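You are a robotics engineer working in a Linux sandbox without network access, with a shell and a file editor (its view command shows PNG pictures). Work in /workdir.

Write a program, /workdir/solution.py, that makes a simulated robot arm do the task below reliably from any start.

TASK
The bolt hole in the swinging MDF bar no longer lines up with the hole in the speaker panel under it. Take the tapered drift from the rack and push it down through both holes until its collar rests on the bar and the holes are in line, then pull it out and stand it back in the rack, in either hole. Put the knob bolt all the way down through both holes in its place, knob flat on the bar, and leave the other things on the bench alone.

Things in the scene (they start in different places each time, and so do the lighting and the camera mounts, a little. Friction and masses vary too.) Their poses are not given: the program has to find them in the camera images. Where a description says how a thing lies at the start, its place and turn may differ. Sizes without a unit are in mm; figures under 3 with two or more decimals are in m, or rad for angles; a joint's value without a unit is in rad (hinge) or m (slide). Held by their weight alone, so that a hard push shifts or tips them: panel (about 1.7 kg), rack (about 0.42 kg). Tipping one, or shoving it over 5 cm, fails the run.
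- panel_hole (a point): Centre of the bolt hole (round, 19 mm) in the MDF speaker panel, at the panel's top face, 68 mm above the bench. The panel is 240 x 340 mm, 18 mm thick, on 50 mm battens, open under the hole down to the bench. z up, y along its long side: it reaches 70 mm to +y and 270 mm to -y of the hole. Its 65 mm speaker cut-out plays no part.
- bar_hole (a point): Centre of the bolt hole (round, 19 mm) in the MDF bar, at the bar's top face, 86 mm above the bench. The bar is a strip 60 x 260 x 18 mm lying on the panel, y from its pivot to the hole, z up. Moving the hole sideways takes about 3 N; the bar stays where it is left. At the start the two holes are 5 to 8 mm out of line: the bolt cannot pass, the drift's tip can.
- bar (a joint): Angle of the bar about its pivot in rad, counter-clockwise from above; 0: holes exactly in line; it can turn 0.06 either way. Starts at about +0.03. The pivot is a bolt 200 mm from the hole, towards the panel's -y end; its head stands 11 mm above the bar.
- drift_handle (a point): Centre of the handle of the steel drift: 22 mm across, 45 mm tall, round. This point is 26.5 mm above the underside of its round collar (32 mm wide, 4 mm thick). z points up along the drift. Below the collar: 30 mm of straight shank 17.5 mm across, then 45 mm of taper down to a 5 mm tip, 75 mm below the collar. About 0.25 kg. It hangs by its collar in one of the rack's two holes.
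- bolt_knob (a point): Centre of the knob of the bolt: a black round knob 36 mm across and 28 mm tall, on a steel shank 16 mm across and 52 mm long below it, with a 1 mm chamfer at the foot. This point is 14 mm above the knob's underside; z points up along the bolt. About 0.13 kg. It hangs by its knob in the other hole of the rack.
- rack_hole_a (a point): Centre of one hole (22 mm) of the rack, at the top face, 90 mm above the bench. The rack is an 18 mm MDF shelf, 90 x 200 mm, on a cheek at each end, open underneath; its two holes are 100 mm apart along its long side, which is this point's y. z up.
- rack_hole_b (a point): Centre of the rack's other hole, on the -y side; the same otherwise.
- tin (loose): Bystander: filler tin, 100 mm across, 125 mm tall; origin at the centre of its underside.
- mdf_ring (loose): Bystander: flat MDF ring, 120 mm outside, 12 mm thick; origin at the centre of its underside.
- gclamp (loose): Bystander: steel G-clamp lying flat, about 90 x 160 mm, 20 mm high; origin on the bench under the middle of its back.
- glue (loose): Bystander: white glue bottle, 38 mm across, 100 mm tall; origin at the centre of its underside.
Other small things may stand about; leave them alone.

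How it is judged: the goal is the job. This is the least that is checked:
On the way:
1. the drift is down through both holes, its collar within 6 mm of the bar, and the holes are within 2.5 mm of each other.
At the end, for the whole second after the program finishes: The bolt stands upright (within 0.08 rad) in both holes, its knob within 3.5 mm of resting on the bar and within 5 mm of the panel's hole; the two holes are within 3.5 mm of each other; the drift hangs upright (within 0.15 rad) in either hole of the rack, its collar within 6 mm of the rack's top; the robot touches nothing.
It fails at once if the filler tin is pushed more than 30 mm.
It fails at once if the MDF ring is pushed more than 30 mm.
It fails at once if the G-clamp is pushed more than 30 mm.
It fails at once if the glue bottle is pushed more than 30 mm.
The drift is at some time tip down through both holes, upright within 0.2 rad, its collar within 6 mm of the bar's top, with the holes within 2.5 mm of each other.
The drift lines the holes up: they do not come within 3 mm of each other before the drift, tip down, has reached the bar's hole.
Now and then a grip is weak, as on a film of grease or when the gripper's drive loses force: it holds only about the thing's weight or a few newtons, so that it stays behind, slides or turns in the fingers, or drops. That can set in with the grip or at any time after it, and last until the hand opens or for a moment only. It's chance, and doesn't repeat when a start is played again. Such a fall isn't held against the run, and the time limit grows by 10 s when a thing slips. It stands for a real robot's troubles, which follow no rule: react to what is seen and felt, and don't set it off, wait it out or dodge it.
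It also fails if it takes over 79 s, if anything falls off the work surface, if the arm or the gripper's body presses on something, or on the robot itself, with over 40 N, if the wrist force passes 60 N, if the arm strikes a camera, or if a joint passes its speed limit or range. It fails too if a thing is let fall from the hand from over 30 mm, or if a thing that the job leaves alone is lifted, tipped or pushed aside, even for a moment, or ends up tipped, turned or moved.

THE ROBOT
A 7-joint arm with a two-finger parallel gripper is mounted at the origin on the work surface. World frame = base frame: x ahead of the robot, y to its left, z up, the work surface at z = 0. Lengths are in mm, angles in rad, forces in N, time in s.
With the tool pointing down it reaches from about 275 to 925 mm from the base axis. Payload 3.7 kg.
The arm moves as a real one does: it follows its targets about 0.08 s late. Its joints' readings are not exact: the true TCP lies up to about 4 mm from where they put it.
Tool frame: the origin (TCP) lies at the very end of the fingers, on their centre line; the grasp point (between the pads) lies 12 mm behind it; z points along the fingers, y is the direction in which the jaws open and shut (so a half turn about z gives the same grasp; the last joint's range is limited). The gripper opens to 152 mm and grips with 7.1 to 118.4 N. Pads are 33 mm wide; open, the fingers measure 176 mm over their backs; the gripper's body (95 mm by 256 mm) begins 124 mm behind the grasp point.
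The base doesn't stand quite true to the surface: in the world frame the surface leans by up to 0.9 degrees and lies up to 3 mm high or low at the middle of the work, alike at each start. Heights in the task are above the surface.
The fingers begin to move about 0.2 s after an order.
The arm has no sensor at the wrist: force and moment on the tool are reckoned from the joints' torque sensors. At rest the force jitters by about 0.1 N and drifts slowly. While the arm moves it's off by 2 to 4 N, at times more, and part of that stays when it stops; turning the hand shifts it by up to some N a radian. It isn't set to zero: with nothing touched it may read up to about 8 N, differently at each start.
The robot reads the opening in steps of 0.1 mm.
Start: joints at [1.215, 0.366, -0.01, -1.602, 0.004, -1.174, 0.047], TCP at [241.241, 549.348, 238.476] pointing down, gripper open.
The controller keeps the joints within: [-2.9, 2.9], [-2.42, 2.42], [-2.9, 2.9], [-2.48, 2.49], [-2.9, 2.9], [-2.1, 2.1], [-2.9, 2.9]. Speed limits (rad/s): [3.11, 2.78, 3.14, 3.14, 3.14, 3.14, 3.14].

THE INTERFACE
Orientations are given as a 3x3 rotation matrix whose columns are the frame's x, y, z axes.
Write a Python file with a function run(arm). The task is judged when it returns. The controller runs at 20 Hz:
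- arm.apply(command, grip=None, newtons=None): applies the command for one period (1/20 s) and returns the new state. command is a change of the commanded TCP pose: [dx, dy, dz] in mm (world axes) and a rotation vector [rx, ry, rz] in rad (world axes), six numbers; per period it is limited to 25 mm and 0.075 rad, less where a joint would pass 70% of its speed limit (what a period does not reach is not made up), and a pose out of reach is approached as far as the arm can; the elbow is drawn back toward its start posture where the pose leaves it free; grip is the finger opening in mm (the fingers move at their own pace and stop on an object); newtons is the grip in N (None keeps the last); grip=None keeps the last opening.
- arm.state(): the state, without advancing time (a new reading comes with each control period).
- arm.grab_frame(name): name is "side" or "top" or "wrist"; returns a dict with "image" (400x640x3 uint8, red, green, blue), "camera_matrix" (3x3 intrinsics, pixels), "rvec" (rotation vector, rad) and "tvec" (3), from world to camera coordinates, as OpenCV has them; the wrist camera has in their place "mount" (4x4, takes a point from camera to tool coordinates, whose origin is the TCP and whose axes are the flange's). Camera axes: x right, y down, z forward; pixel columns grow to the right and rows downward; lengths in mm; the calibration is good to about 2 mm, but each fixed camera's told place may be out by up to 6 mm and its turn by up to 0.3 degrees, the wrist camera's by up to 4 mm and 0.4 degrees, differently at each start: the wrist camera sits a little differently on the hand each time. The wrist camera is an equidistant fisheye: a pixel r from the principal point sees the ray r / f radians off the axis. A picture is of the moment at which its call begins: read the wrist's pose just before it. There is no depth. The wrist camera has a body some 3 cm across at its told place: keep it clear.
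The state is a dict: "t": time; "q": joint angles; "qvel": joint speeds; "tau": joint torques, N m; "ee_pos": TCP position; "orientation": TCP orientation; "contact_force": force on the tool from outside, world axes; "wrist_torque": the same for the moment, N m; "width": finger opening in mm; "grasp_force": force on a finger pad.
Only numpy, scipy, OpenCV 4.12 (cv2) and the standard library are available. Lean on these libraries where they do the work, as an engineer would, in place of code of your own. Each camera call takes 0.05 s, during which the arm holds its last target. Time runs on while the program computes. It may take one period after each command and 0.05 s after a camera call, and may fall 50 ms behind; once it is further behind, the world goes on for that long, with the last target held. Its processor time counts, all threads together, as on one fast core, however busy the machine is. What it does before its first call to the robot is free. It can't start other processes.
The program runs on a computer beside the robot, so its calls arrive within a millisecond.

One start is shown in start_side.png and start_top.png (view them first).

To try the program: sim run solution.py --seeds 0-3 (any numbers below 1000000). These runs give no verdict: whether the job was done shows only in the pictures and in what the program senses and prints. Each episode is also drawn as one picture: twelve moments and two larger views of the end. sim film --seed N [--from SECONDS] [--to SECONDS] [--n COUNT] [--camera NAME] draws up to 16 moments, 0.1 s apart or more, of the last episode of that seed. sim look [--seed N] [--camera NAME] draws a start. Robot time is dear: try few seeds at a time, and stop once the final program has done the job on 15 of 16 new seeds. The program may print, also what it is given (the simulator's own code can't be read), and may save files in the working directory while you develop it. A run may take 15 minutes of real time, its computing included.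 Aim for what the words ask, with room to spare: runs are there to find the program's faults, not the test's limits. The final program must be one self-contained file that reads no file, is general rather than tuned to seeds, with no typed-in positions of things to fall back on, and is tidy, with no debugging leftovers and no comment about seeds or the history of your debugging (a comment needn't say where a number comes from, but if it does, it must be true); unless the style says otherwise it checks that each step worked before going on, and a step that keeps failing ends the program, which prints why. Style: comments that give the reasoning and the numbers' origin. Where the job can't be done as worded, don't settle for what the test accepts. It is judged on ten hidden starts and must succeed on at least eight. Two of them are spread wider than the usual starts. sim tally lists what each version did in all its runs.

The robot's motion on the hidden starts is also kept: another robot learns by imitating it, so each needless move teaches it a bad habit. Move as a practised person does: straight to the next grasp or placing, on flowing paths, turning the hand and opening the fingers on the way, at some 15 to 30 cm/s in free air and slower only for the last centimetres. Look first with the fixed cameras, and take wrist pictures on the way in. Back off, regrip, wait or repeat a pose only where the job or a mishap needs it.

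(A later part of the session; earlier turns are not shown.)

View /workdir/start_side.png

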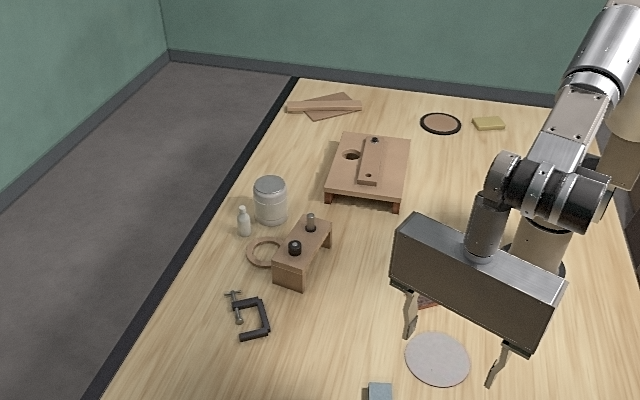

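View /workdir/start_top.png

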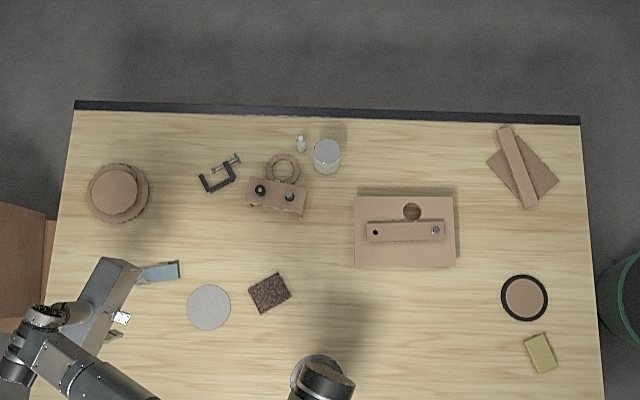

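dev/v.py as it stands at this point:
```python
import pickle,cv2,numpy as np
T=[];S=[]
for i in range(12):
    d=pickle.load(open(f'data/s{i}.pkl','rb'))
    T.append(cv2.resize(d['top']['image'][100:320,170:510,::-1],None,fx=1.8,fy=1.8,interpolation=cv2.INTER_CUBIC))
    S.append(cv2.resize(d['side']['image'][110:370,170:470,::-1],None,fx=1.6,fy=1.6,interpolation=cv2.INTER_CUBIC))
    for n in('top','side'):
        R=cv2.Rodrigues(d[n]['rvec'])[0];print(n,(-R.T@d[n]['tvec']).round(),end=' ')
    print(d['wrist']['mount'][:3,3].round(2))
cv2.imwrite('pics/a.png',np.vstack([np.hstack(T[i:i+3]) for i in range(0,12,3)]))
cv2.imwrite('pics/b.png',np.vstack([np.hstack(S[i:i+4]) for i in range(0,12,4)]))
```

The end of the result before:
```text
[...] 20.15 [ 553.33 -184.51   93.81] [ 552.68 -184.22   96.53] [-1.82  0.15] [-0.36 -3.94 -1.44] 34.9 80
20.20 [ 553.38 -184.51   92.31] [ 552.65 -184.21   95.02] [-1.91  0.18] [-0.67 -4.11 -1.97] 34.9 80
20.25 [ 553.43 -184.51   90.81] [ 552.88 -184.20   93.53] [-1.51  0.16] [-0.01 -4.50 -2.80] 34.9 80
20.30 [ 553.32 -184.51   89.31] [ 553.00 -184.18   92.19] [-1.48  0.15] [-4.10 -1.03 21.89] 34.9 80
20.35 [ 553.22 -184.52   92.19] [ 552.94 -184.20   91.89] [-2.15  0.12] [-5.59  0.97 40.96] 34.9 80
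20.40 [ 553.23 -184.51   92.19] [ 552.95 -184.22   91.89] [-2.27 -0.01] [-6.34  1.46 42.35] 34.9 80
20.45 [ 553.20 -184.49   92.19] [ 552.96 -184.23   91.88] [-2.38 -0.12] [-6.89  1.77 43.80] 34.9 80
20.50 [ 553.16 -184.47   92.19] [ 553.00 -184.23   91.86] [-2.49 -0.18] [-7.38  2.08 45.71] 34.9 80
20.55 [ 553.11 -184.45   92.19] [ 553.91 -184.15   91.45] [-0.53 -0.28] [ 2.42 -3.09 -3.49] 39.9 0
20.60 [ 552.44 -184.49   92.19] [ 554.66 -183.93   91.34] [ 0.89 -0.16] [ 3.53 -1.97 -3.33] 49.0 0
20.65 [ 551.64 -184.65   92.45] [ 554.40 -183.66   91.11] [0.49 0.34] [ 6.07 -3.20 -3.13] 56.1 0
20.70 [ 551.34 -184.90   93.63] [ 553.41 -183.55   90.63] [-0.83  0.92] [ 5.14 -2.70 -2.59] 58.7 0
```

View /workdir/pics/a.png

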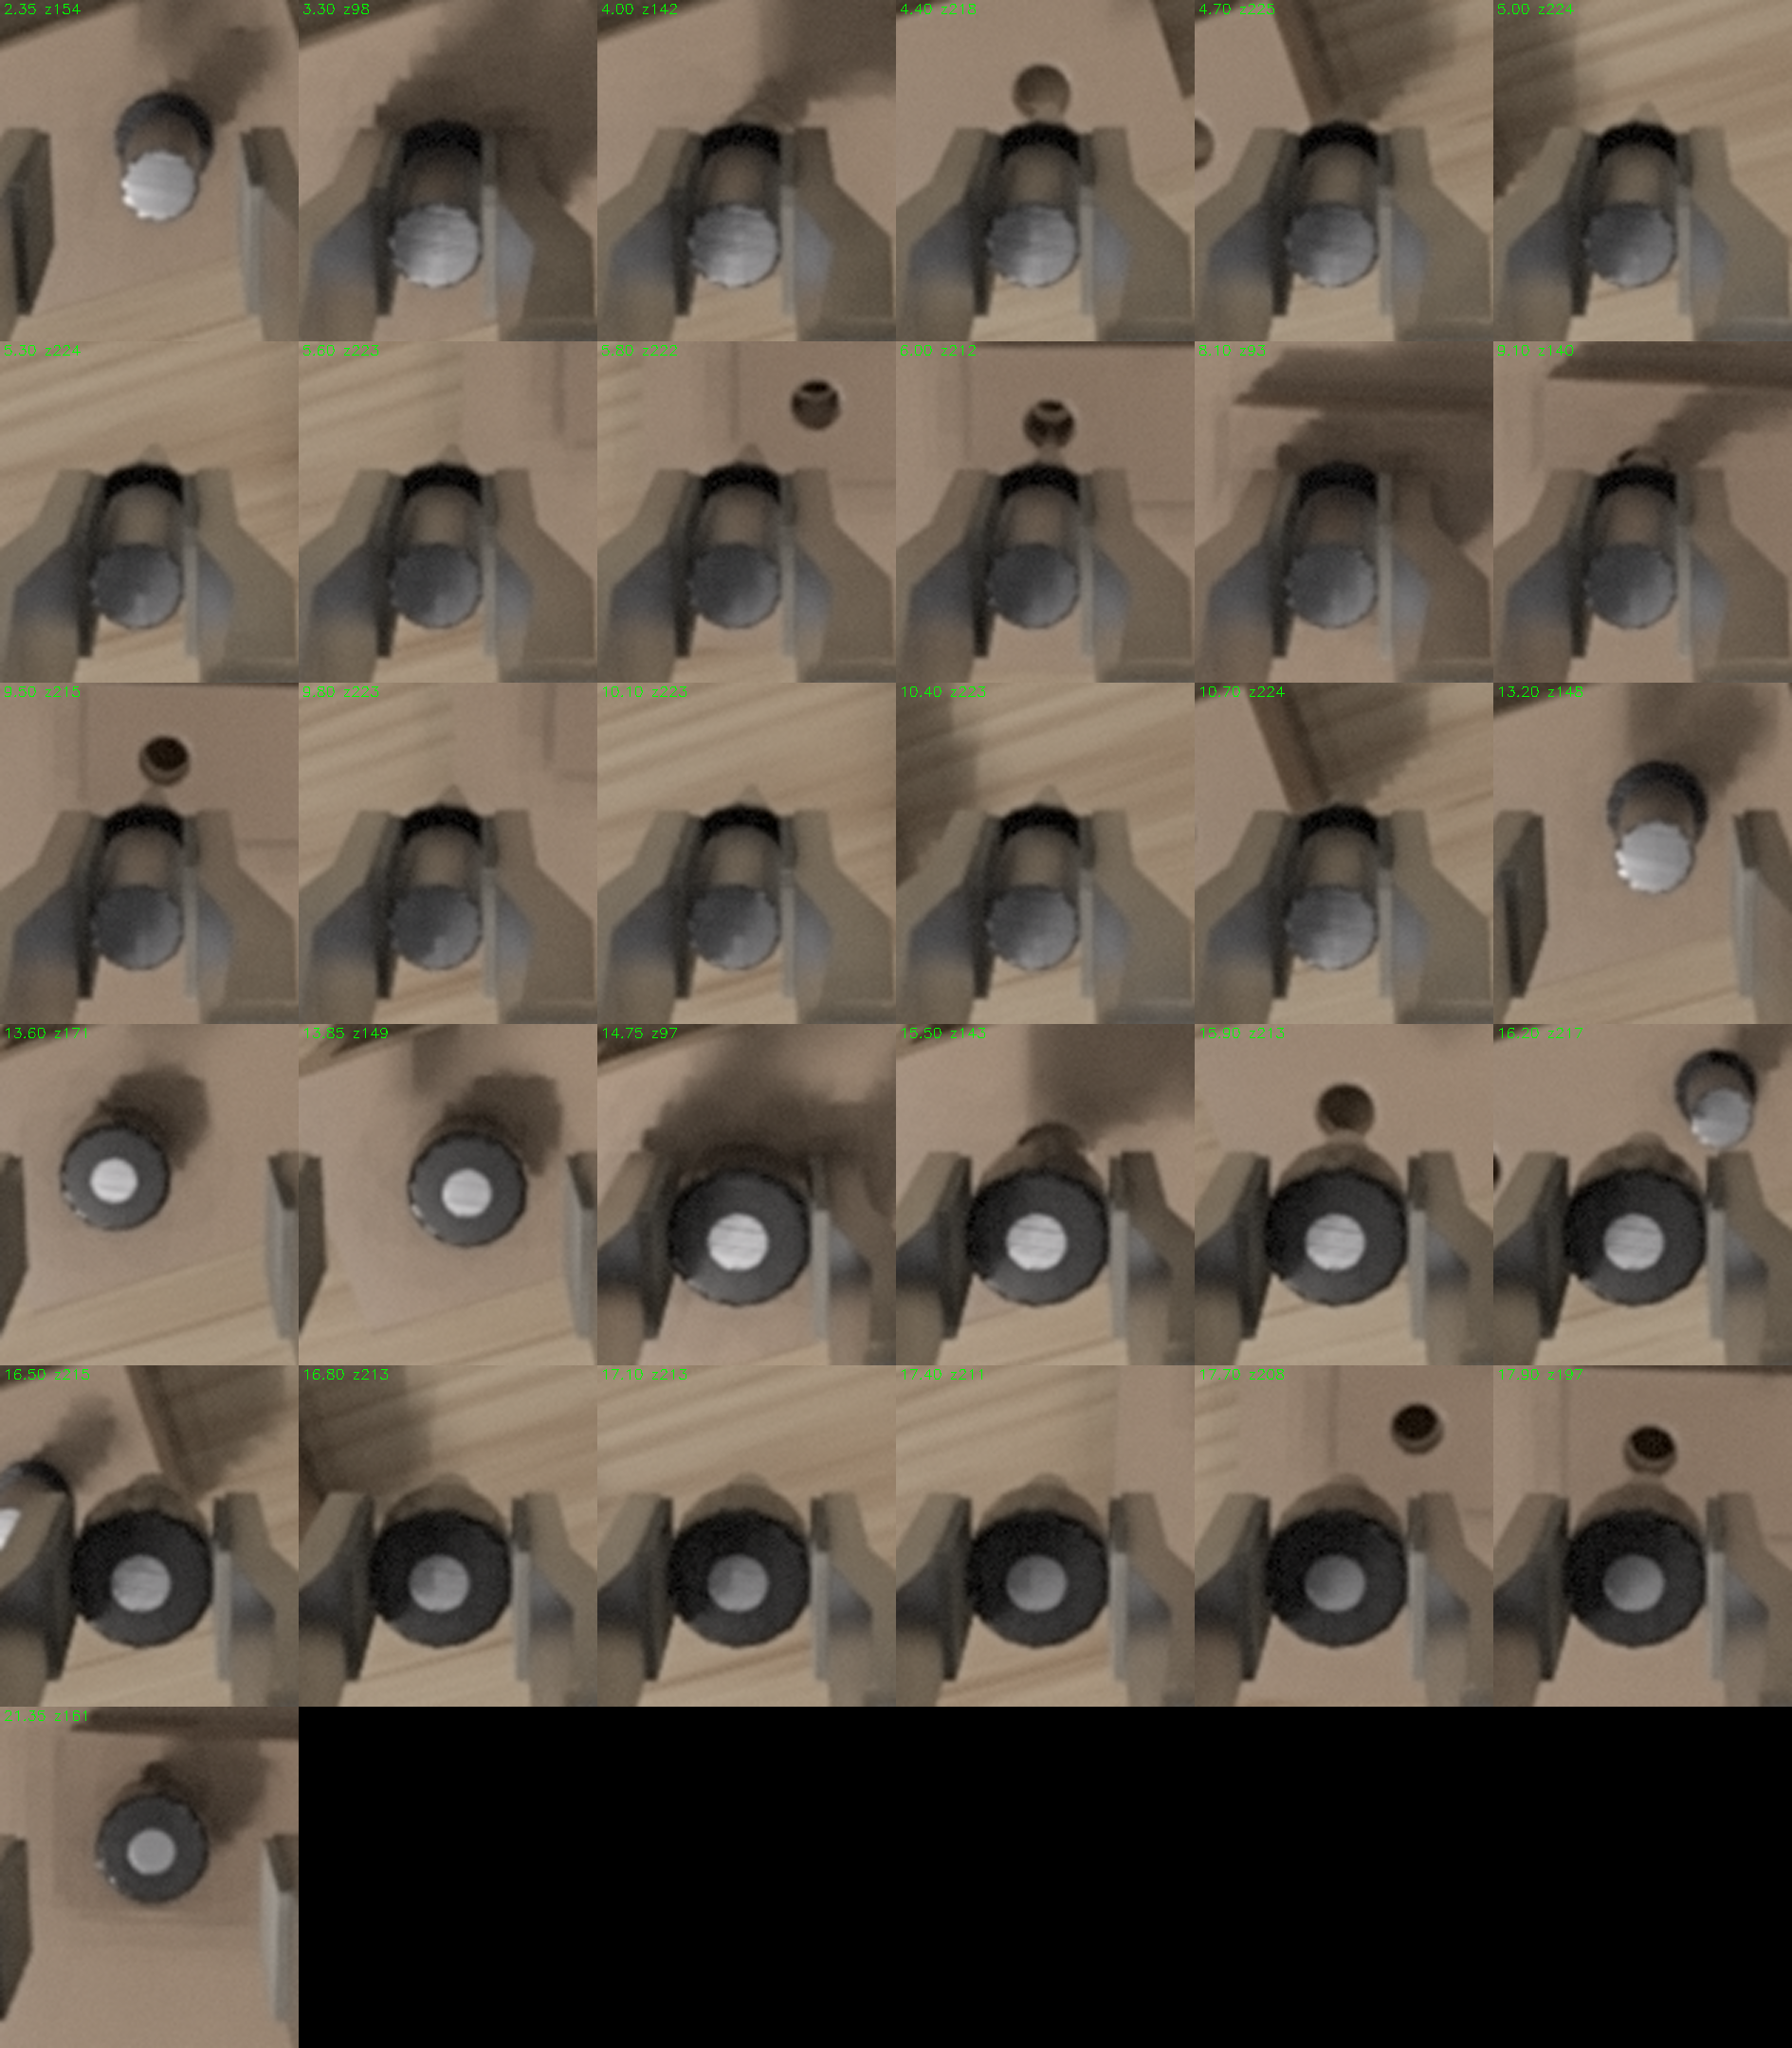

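```bash
cd /workdir; cat > dev/kin.py <<'E'
import sys,pickle,numpy as np
from scipy.optimize import least_squares
from scipy.spatial.transform import Rotation as Rot
np.set_printoptions(precision=2,suppress=True,linewidth=200,floatmode='fixed')
def fk(q,L,S):
    R=np.eye(3);p=np.zeros(3);ax=[];o=[]
    for j in range(7):
        a=np.array([0,0,1.]) if j%2==0 else np.array([0,1.,0])
        a=a*S[j];ax.append(R@a);o.append(p.copy());R=R@Rot.from_rotvec(a*q[j]).as_matrix()
        if j%2==0:p=p+R[:,2]*L[j//2]
    ax=np.array(ax);return p,R,np.vstack([np.cross(ax,p-np.array(o)).T,ax.T])
if __name__=='__main__':
  log,fr=pickle.load(open('data/r_43_6239.pkl','rb'));D=[s for s,_,_ in log[::10]]
  for S in([1,1,1,-1,1,-1,1],[1,1,1,-1,1,-1,-1]):
    r=least_squares(lambda L:np.concatenate([fk(s['q'],L,S)[0]-s['ee_pos'] for s in D]),[400,400,400,400]);print(S,r.x,abs(r.fun).max())
    print([Rot.from_matrix(fk(s['q'],r.x,S)[1].T@s['orientation']).as_rotvec() for s in D[::10]])
  for s in D:print(s['t'],s['q'])
E
python3 dev/kin.py
```

```text
[1, 1, 1, -1, 1, -1, 1] [-669.83  404.81  496.48 -731.47] 40.657852051779514
[array([-0.00,  0.00,  3.14]), array([ 0.00, -0.00,  3.14]), array([ 0.00, -0.00,  3.14]), array([ 0.00, -0.00,  3.14])]
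[1, 1, 1, -1, 1, -1, -1] [-669.83  404.81  496.48 -731.47] 40.657852051779514
[array([ 0.00, -0.00, -3.05]), array([ 0.00, -0.00,  3.04]), array([-0.00, -0.00, -1.67]), array([-0.00,  0.00, -2.23])]
0.15 [ 1.21  0.37 -0.01 -1.60  0.00 -1.17  0.05]
0.75 [ 1.14  0.33 -0.12 -1.69  0.04 -1.12  0.18]
1.4 [ 0.95  0.34 -0.27 -1.75  0.10 -1.06  0.36]
2.0 [ 0.72  0.42 -0.35 -1.71  0.17 -1.04  0.53]
2.6 [ 0.64  0.50 -0.31 -1.75  0.18 -0.91  0.56]
3.1 [ 0.60  0.51 -0.26 -1.78  0.16 -0.87  0.58]
3.65 [ 0.58  0.50 -0.22 -1.78  0.14 -0.88  0.60]
4.2 [ 0.57  0.41 -0.20 -1.71  0.09 -1.04  0.64]
4.8 [ 0.40  0.33 -0.21 -1.70  0.08 -1.11  0.47]
5.4 [ 0.13  0.33 -0.23 -1.71  0.08 -1.11  0.18]
6.0 [-0.11  0.39 -0.23 -1.65  0.09 -1.10 -0.05]
6.55 [-0.13  0.44 -0.19 -1.71  0.10 -1.00 -0.06]
7.05 [-0.16  0.47 -0.16 -1.74  0.09 -0.94 -0.05]
7.55 [-0.17  0.50 -0.14 -1.77  0.08 -0.88 -0.04]
8.05 [-0.19  0.50 -0.12 -1.79  0.08 -0.86 -0.03]
8.6 [-0.19  0.49 -0.11 -1.79  0.07 -0.87 -0.02]
9.1 [-0.20  0.45 -0.10 -1.74  0.05 -0.96 -0.01]
9.7 [-0.14  0.34 -0.08 -1.69  0.03 -1.11  0.09]
10.3 [ 0.10  0.29 -0.02 -1.76  0.01 -1.10  0.40]
10.9 [ 0.33  0.30  0.04 -1.73 -0.02 -1.10  0.69]
11.4 [ 0.39  0.36  0.04 -1.78 -0.02 -1.00  0.74]
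11.9 [ 0.40  0.43  0.02 -1.83 -0.01 -0.88  0.74]
12.4 [ 0.41  0.45  0.01 -1.84 -0.01 -0.84  0.73]
12.9 [ 0.42  0.45 -0.00 -1.84  0.00 -0.86  0.72]
13.45 [ 0.48  0.40  0.01 -1.72  0.00 -1.01  0.81]
14.05 [ 0.55  0.48  0.03 -1.72 -0.01 -0.94  0.89]
14.55 [ 0.56  0.51  0.01 -1.75 -0.01 -0.89  0.88]
15.1 [ 0.56  0.51  0.01 -1.74 -0.01 -0.90  0.88]
15.65 [ 0.56  0.44  0.01 -1.67 -0.00 -1.04  0.88]
16.2 [ 0.48  0.35 -0.03 -1.68  0.01 -1.11  0.74]
16.8 [ 0.26  0.31 -0.09 -1.75  0.03 -1.08  0.45]
17.4 [ 0.01  0.33 -0.14 -1.73  0.05 -1.08  0.15]
18.05 [-0.17  0.41 -0.14 -1.69  0.06 -1.03 -0.02]
18.55 [-0.19  0.44 -0.12 -1.74  0.06 -0.96 -0.02]
19.05 [-0.20  0.46 -0.10 -1.76  0.06 -0.93 -0.02]
19.55 [-0.20  0.47 -0.09 -1.77  0.05 -0.90 -0.01]
20.05 [-0.21  0.49 -0.08 -1.79  0.05 -0.87 -0.01]
20.55 [-0.22  0.50 -0.07 -1.79  0.05 -0.85 -0.01]
21.05 [-0.22  0.46 -0.07 -1.76  0.04 -0.94  0.00]
```

```bash
cd /workdir; cat > dev/kin.py <<'E'
import sys,pickle,numpy as np
from scipy.optimize import least_squares
from scipy.spatial.transform import Rotation as Rot
np.set_printoptions(precision=2,suppress=True,linewidth=200,floatmode='fixed')
AX=np.array([[0,0,1],[0,1,0],[0,0,1],[0,-1,0],[0,0,1],[0,-1,0],[0,0,1.]])
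def fk(q,O):
    R=np.eye(3);p=np.zeros(3);ax=[];o=[]
    for j in range(7):
        ax.append(R@AX[j]);o.append(p.copy());R=R@Rot.from_rotvec(AX[j]*q[j]).as_matrix();p=p+R@O[j]
    ax=np.array(ax);return p,R@np.diag([-1,-1,1.]),np.vstack([np.cross(ax,p-np.array(o)).T,ax.T])
def off(x): return np.array([[x[4],0,x[0]],[0,0,0],[x[5],0,x[1]],[x[6],0,0],[0,0,x[2]],[x[7],0,0],[0,0,x[3]]])
if __name__=='__main__':
    D=[s for f in('43_6239','301_6193') for s,_,_ in pickle.load(open(f'data/r_{f}.pkl','rb'))[0][::10]]
    r=least_squares(lambda L:np.concatenate([fk(s['q'],off(L))[0]-s['ee_pos'] for s in D]),[400,400,400,400,0,0,0,0]);print(r.x,abs(r.fun).max())
E
python3 dev/kin.py
```

```text
[ 462.69  582.28  438.71  586.19 -147.07  -14.24   17.62 -146.09] 35.870958272723385
```

```bash
cd /workdir; cat > dev/kin2.py <<'E'
from kin import *
D=[s for f in('43_6239','301_6193') for s,_,_ in pickle.load(open(f'data/r_{f}.pkl','rb'))[0][::10]]
print(max(np.linalg.norm(Rot.from_matrix(fk(s['q'],np.zeros((7,3)))[1].T@s['orientation']).as_rotvec()) for s in D))
r=least_squares(lambda L:np.concatenate([fk(s['q'],L.reshape(7,3))[0]-s['ee_pos'] for s in D]+[L*1e-5]),np.zeros(21));print(r.x.reshape(7,3),abs(r.fun).max())
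E
python3 dev/kin2.py
```

```text
4.3030887121066093e-16
[[  0.00  45.00 303.42]
 [ -0.00  45.00 275.31]
 [  0.00 -34.90 275.31]
 [ -0.00 -34.90 218.56]
 [  0.00 -25.22 218.56]
 [  0.00 -25.22 205.11]
 [  0.00  -0.00 205.11]] 0.0030341996438426927
```

```bash
cd /workdir; cat > dev/kin3.py <<'E'
from kin import *
import cv2
O=np.array([[0,90,303.42],[0,0,0],[0,-69.8,550.62],[0,0,0],[0,-50.44,437.12],[0,0,0],[0,0,410.22]])
Q0=np.array([1.215, 0.366, -0.01, -1.602, 0.004, -1.174, 0.047])
def recon(f,k=.05):
    log,fr=pickle.load(open(f,'rb'));q=Q0.copy();p,R,_=fk(q,O);T=[];QC=[];QM=[];TAU=[]
    for s,u,g in log:
        p=p+u[:3];R=Rot.from_rotvec(u[3:]).as_matrix()@R
        J=fk(q,O)[2];n=np.linalg.svd(J)[2][-1];q=q+k*n*(n@(Q0-q))
        for _ in range(2):
            pp,RR,J=fk(q,O);q=q+np.linalg.pinv(J)@np.r_[p-pp,Rot.from_matrix(R@RR.T).as_rotvec()]
        T.append(s['t']);QC.append(q);QM.append(s['q']);TAU.append(s['tau'])
    return map(np.array,(T,QC,QM,TAU))
def plot(T,series,name,h=150,w=1900):
    rows=[]
    for ss,lim in series:
        im=np.full((h,w,3),255,'u1');cv2.line(im,(0,h//2),(w,h//2),(200,200,200));cv2.line(im,(0,0),(w,0),(0,0,0))
        for t in range(int(T[0])+1,int(T[-1])+1):x=int((t-T[0])/(T[-1]-T[0])*w);cv2.line(im,(x,0),(x,h),(225,225,225));cv2.putText(im,str(t),(x,12),0,.4,0)
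        for y,c in zip(ss,((0,0,255),(255,0,0),(0,160,0))):cv2.polylines(im,[np.c_[(T-T[0])/(T[-1]-T[0])*w,h/2-np.clip(y/lim,-1,1)*h/2].astype('i4')],False,c,1,cv2.LINE_AA)
        rows.append(im)
    cv2.imwrite(name,np.vstack(rows))
if __name__=='__main__':
  for k in(.02,.03,.04,.05,.06,.08,.1):
    T,QC,QM,_=recon(sys.argv[1],k);print(k,np.std(QC[:-2,2]-QM[2:,2])*1000)
  T,QC,QM,TAU=recon(sys.argv[1],float(sys.argv[2]))
  L=np.array([np.interp(T-.08,T,QC[:,j]) for j in range(7)]).T
  plot(T,[(((L-QM)[:,j]*1000,np.gradient(QC[:,j],T)*50),15) for j in range(7)],'pics/a.png',220)
E
python3 dev/kin3.py data/r_43_6239.pkl .05
```

View /workdir/pics/a.png

```text
0.02 117.06689121317672
0.03 117.93649349096475
0.04 118.7178572097866
0.05 119.31185449161875
0.06 119.75191132645527
0.08 120.32839836220379
0.1 120.66975759486286
```

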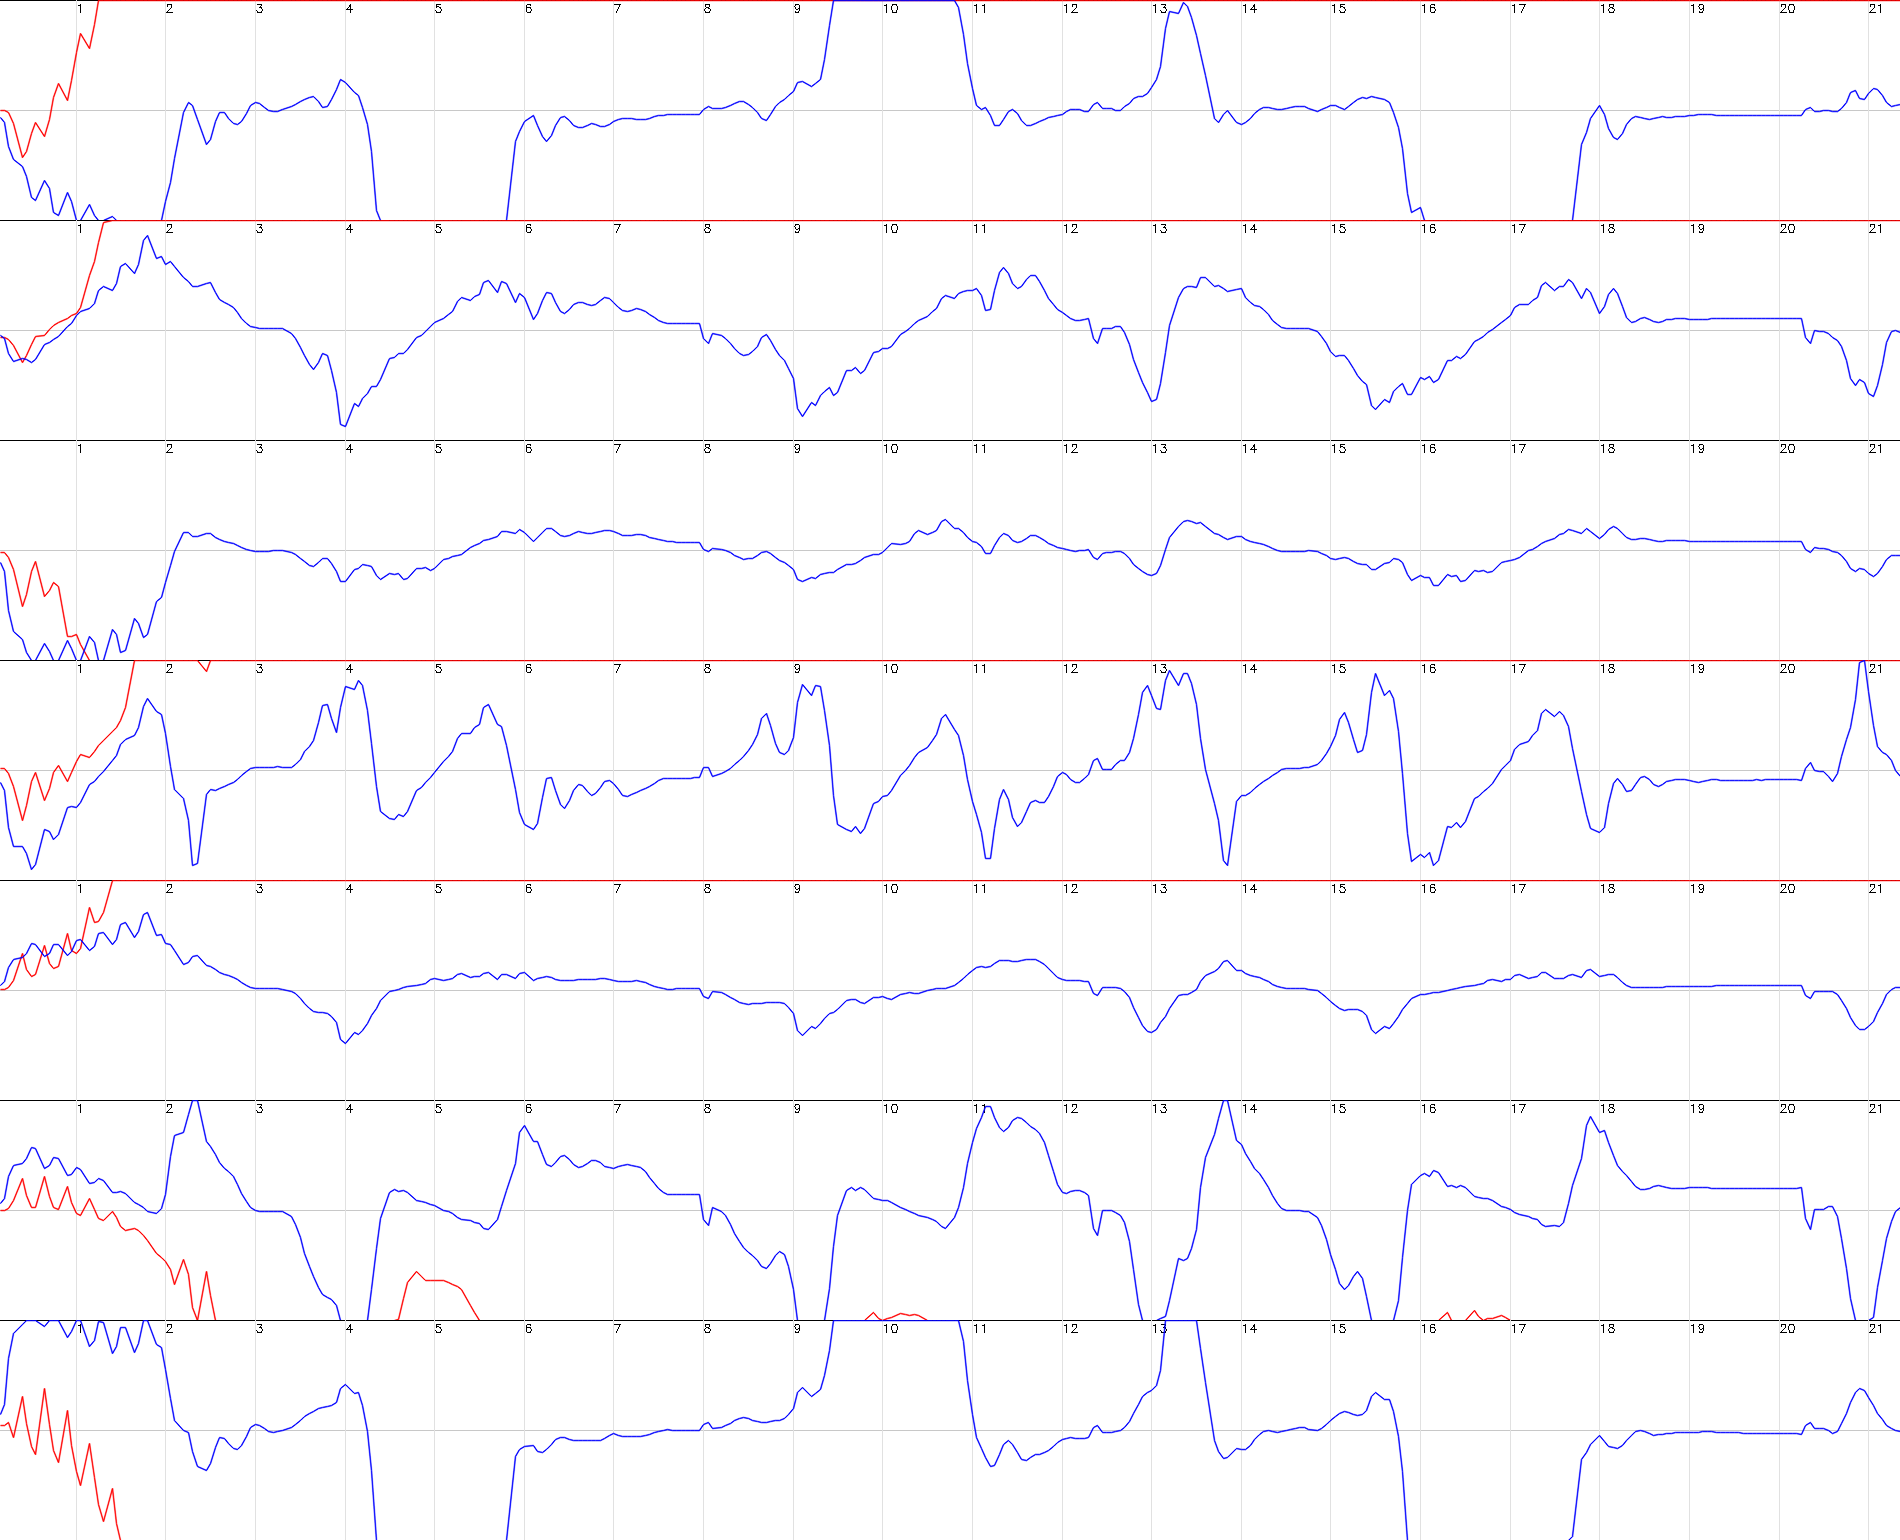

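```bash
cd /workdir; sed -i 's/q=q+k\*n\*(n@(Q0-q))/q=q+k*n*(n@(W*(Q0-q)))/; s/def recon(f,k=.05)/def recon(f,k=.05,W=np.array([0,0,1,0,0,0,0]))/' dev/kin3.py
cat > dev/kin4.py <<'E'
from kin3 import *
def res(W):
    r=[]
    for f in('43_6239','301_6193'):
        T,QC,QM,_=recon(f'data/r_{f}.pkl',1,W);r.append(np.interp(T-.08,T,QC[:,2])-QM[:,2])
    return np.concatenate(r)*1000
for m in([0,0,1,0,0,0,0],[0,1,1,1,0,0,0],[0,1,1,1,1,1,0],[0,0,1,0,1,0,0]):
    s=least_squares(lambda k:res(k*np.array(m)),[.1],max_nfev=8);print(m,s.x*100,s.fun.std())
s=least_squares(res,[0,0,.1,0,0,0,0],max_nfev=8);print(s.x*100,s.fun.std())
E
python3 dev/kin4.py
```

```text
[0, 0, 1, 0, 0, 0, 0] [3.50] 20.11819656287895
[0, 1, 1, 1, 0, 0, 0] [3.40] 5.3578483704681785
[0, 1, 1, 1, 1, 1, 0] [2.81] 2.7557878126336846
[0, 0, 1, 0, 1, 0, 0] [2.68] 19.05197889503323
[-0.01  0.73  2.94  4.47  1.99 -4.07 -0.02] 2.2628421618611623
```

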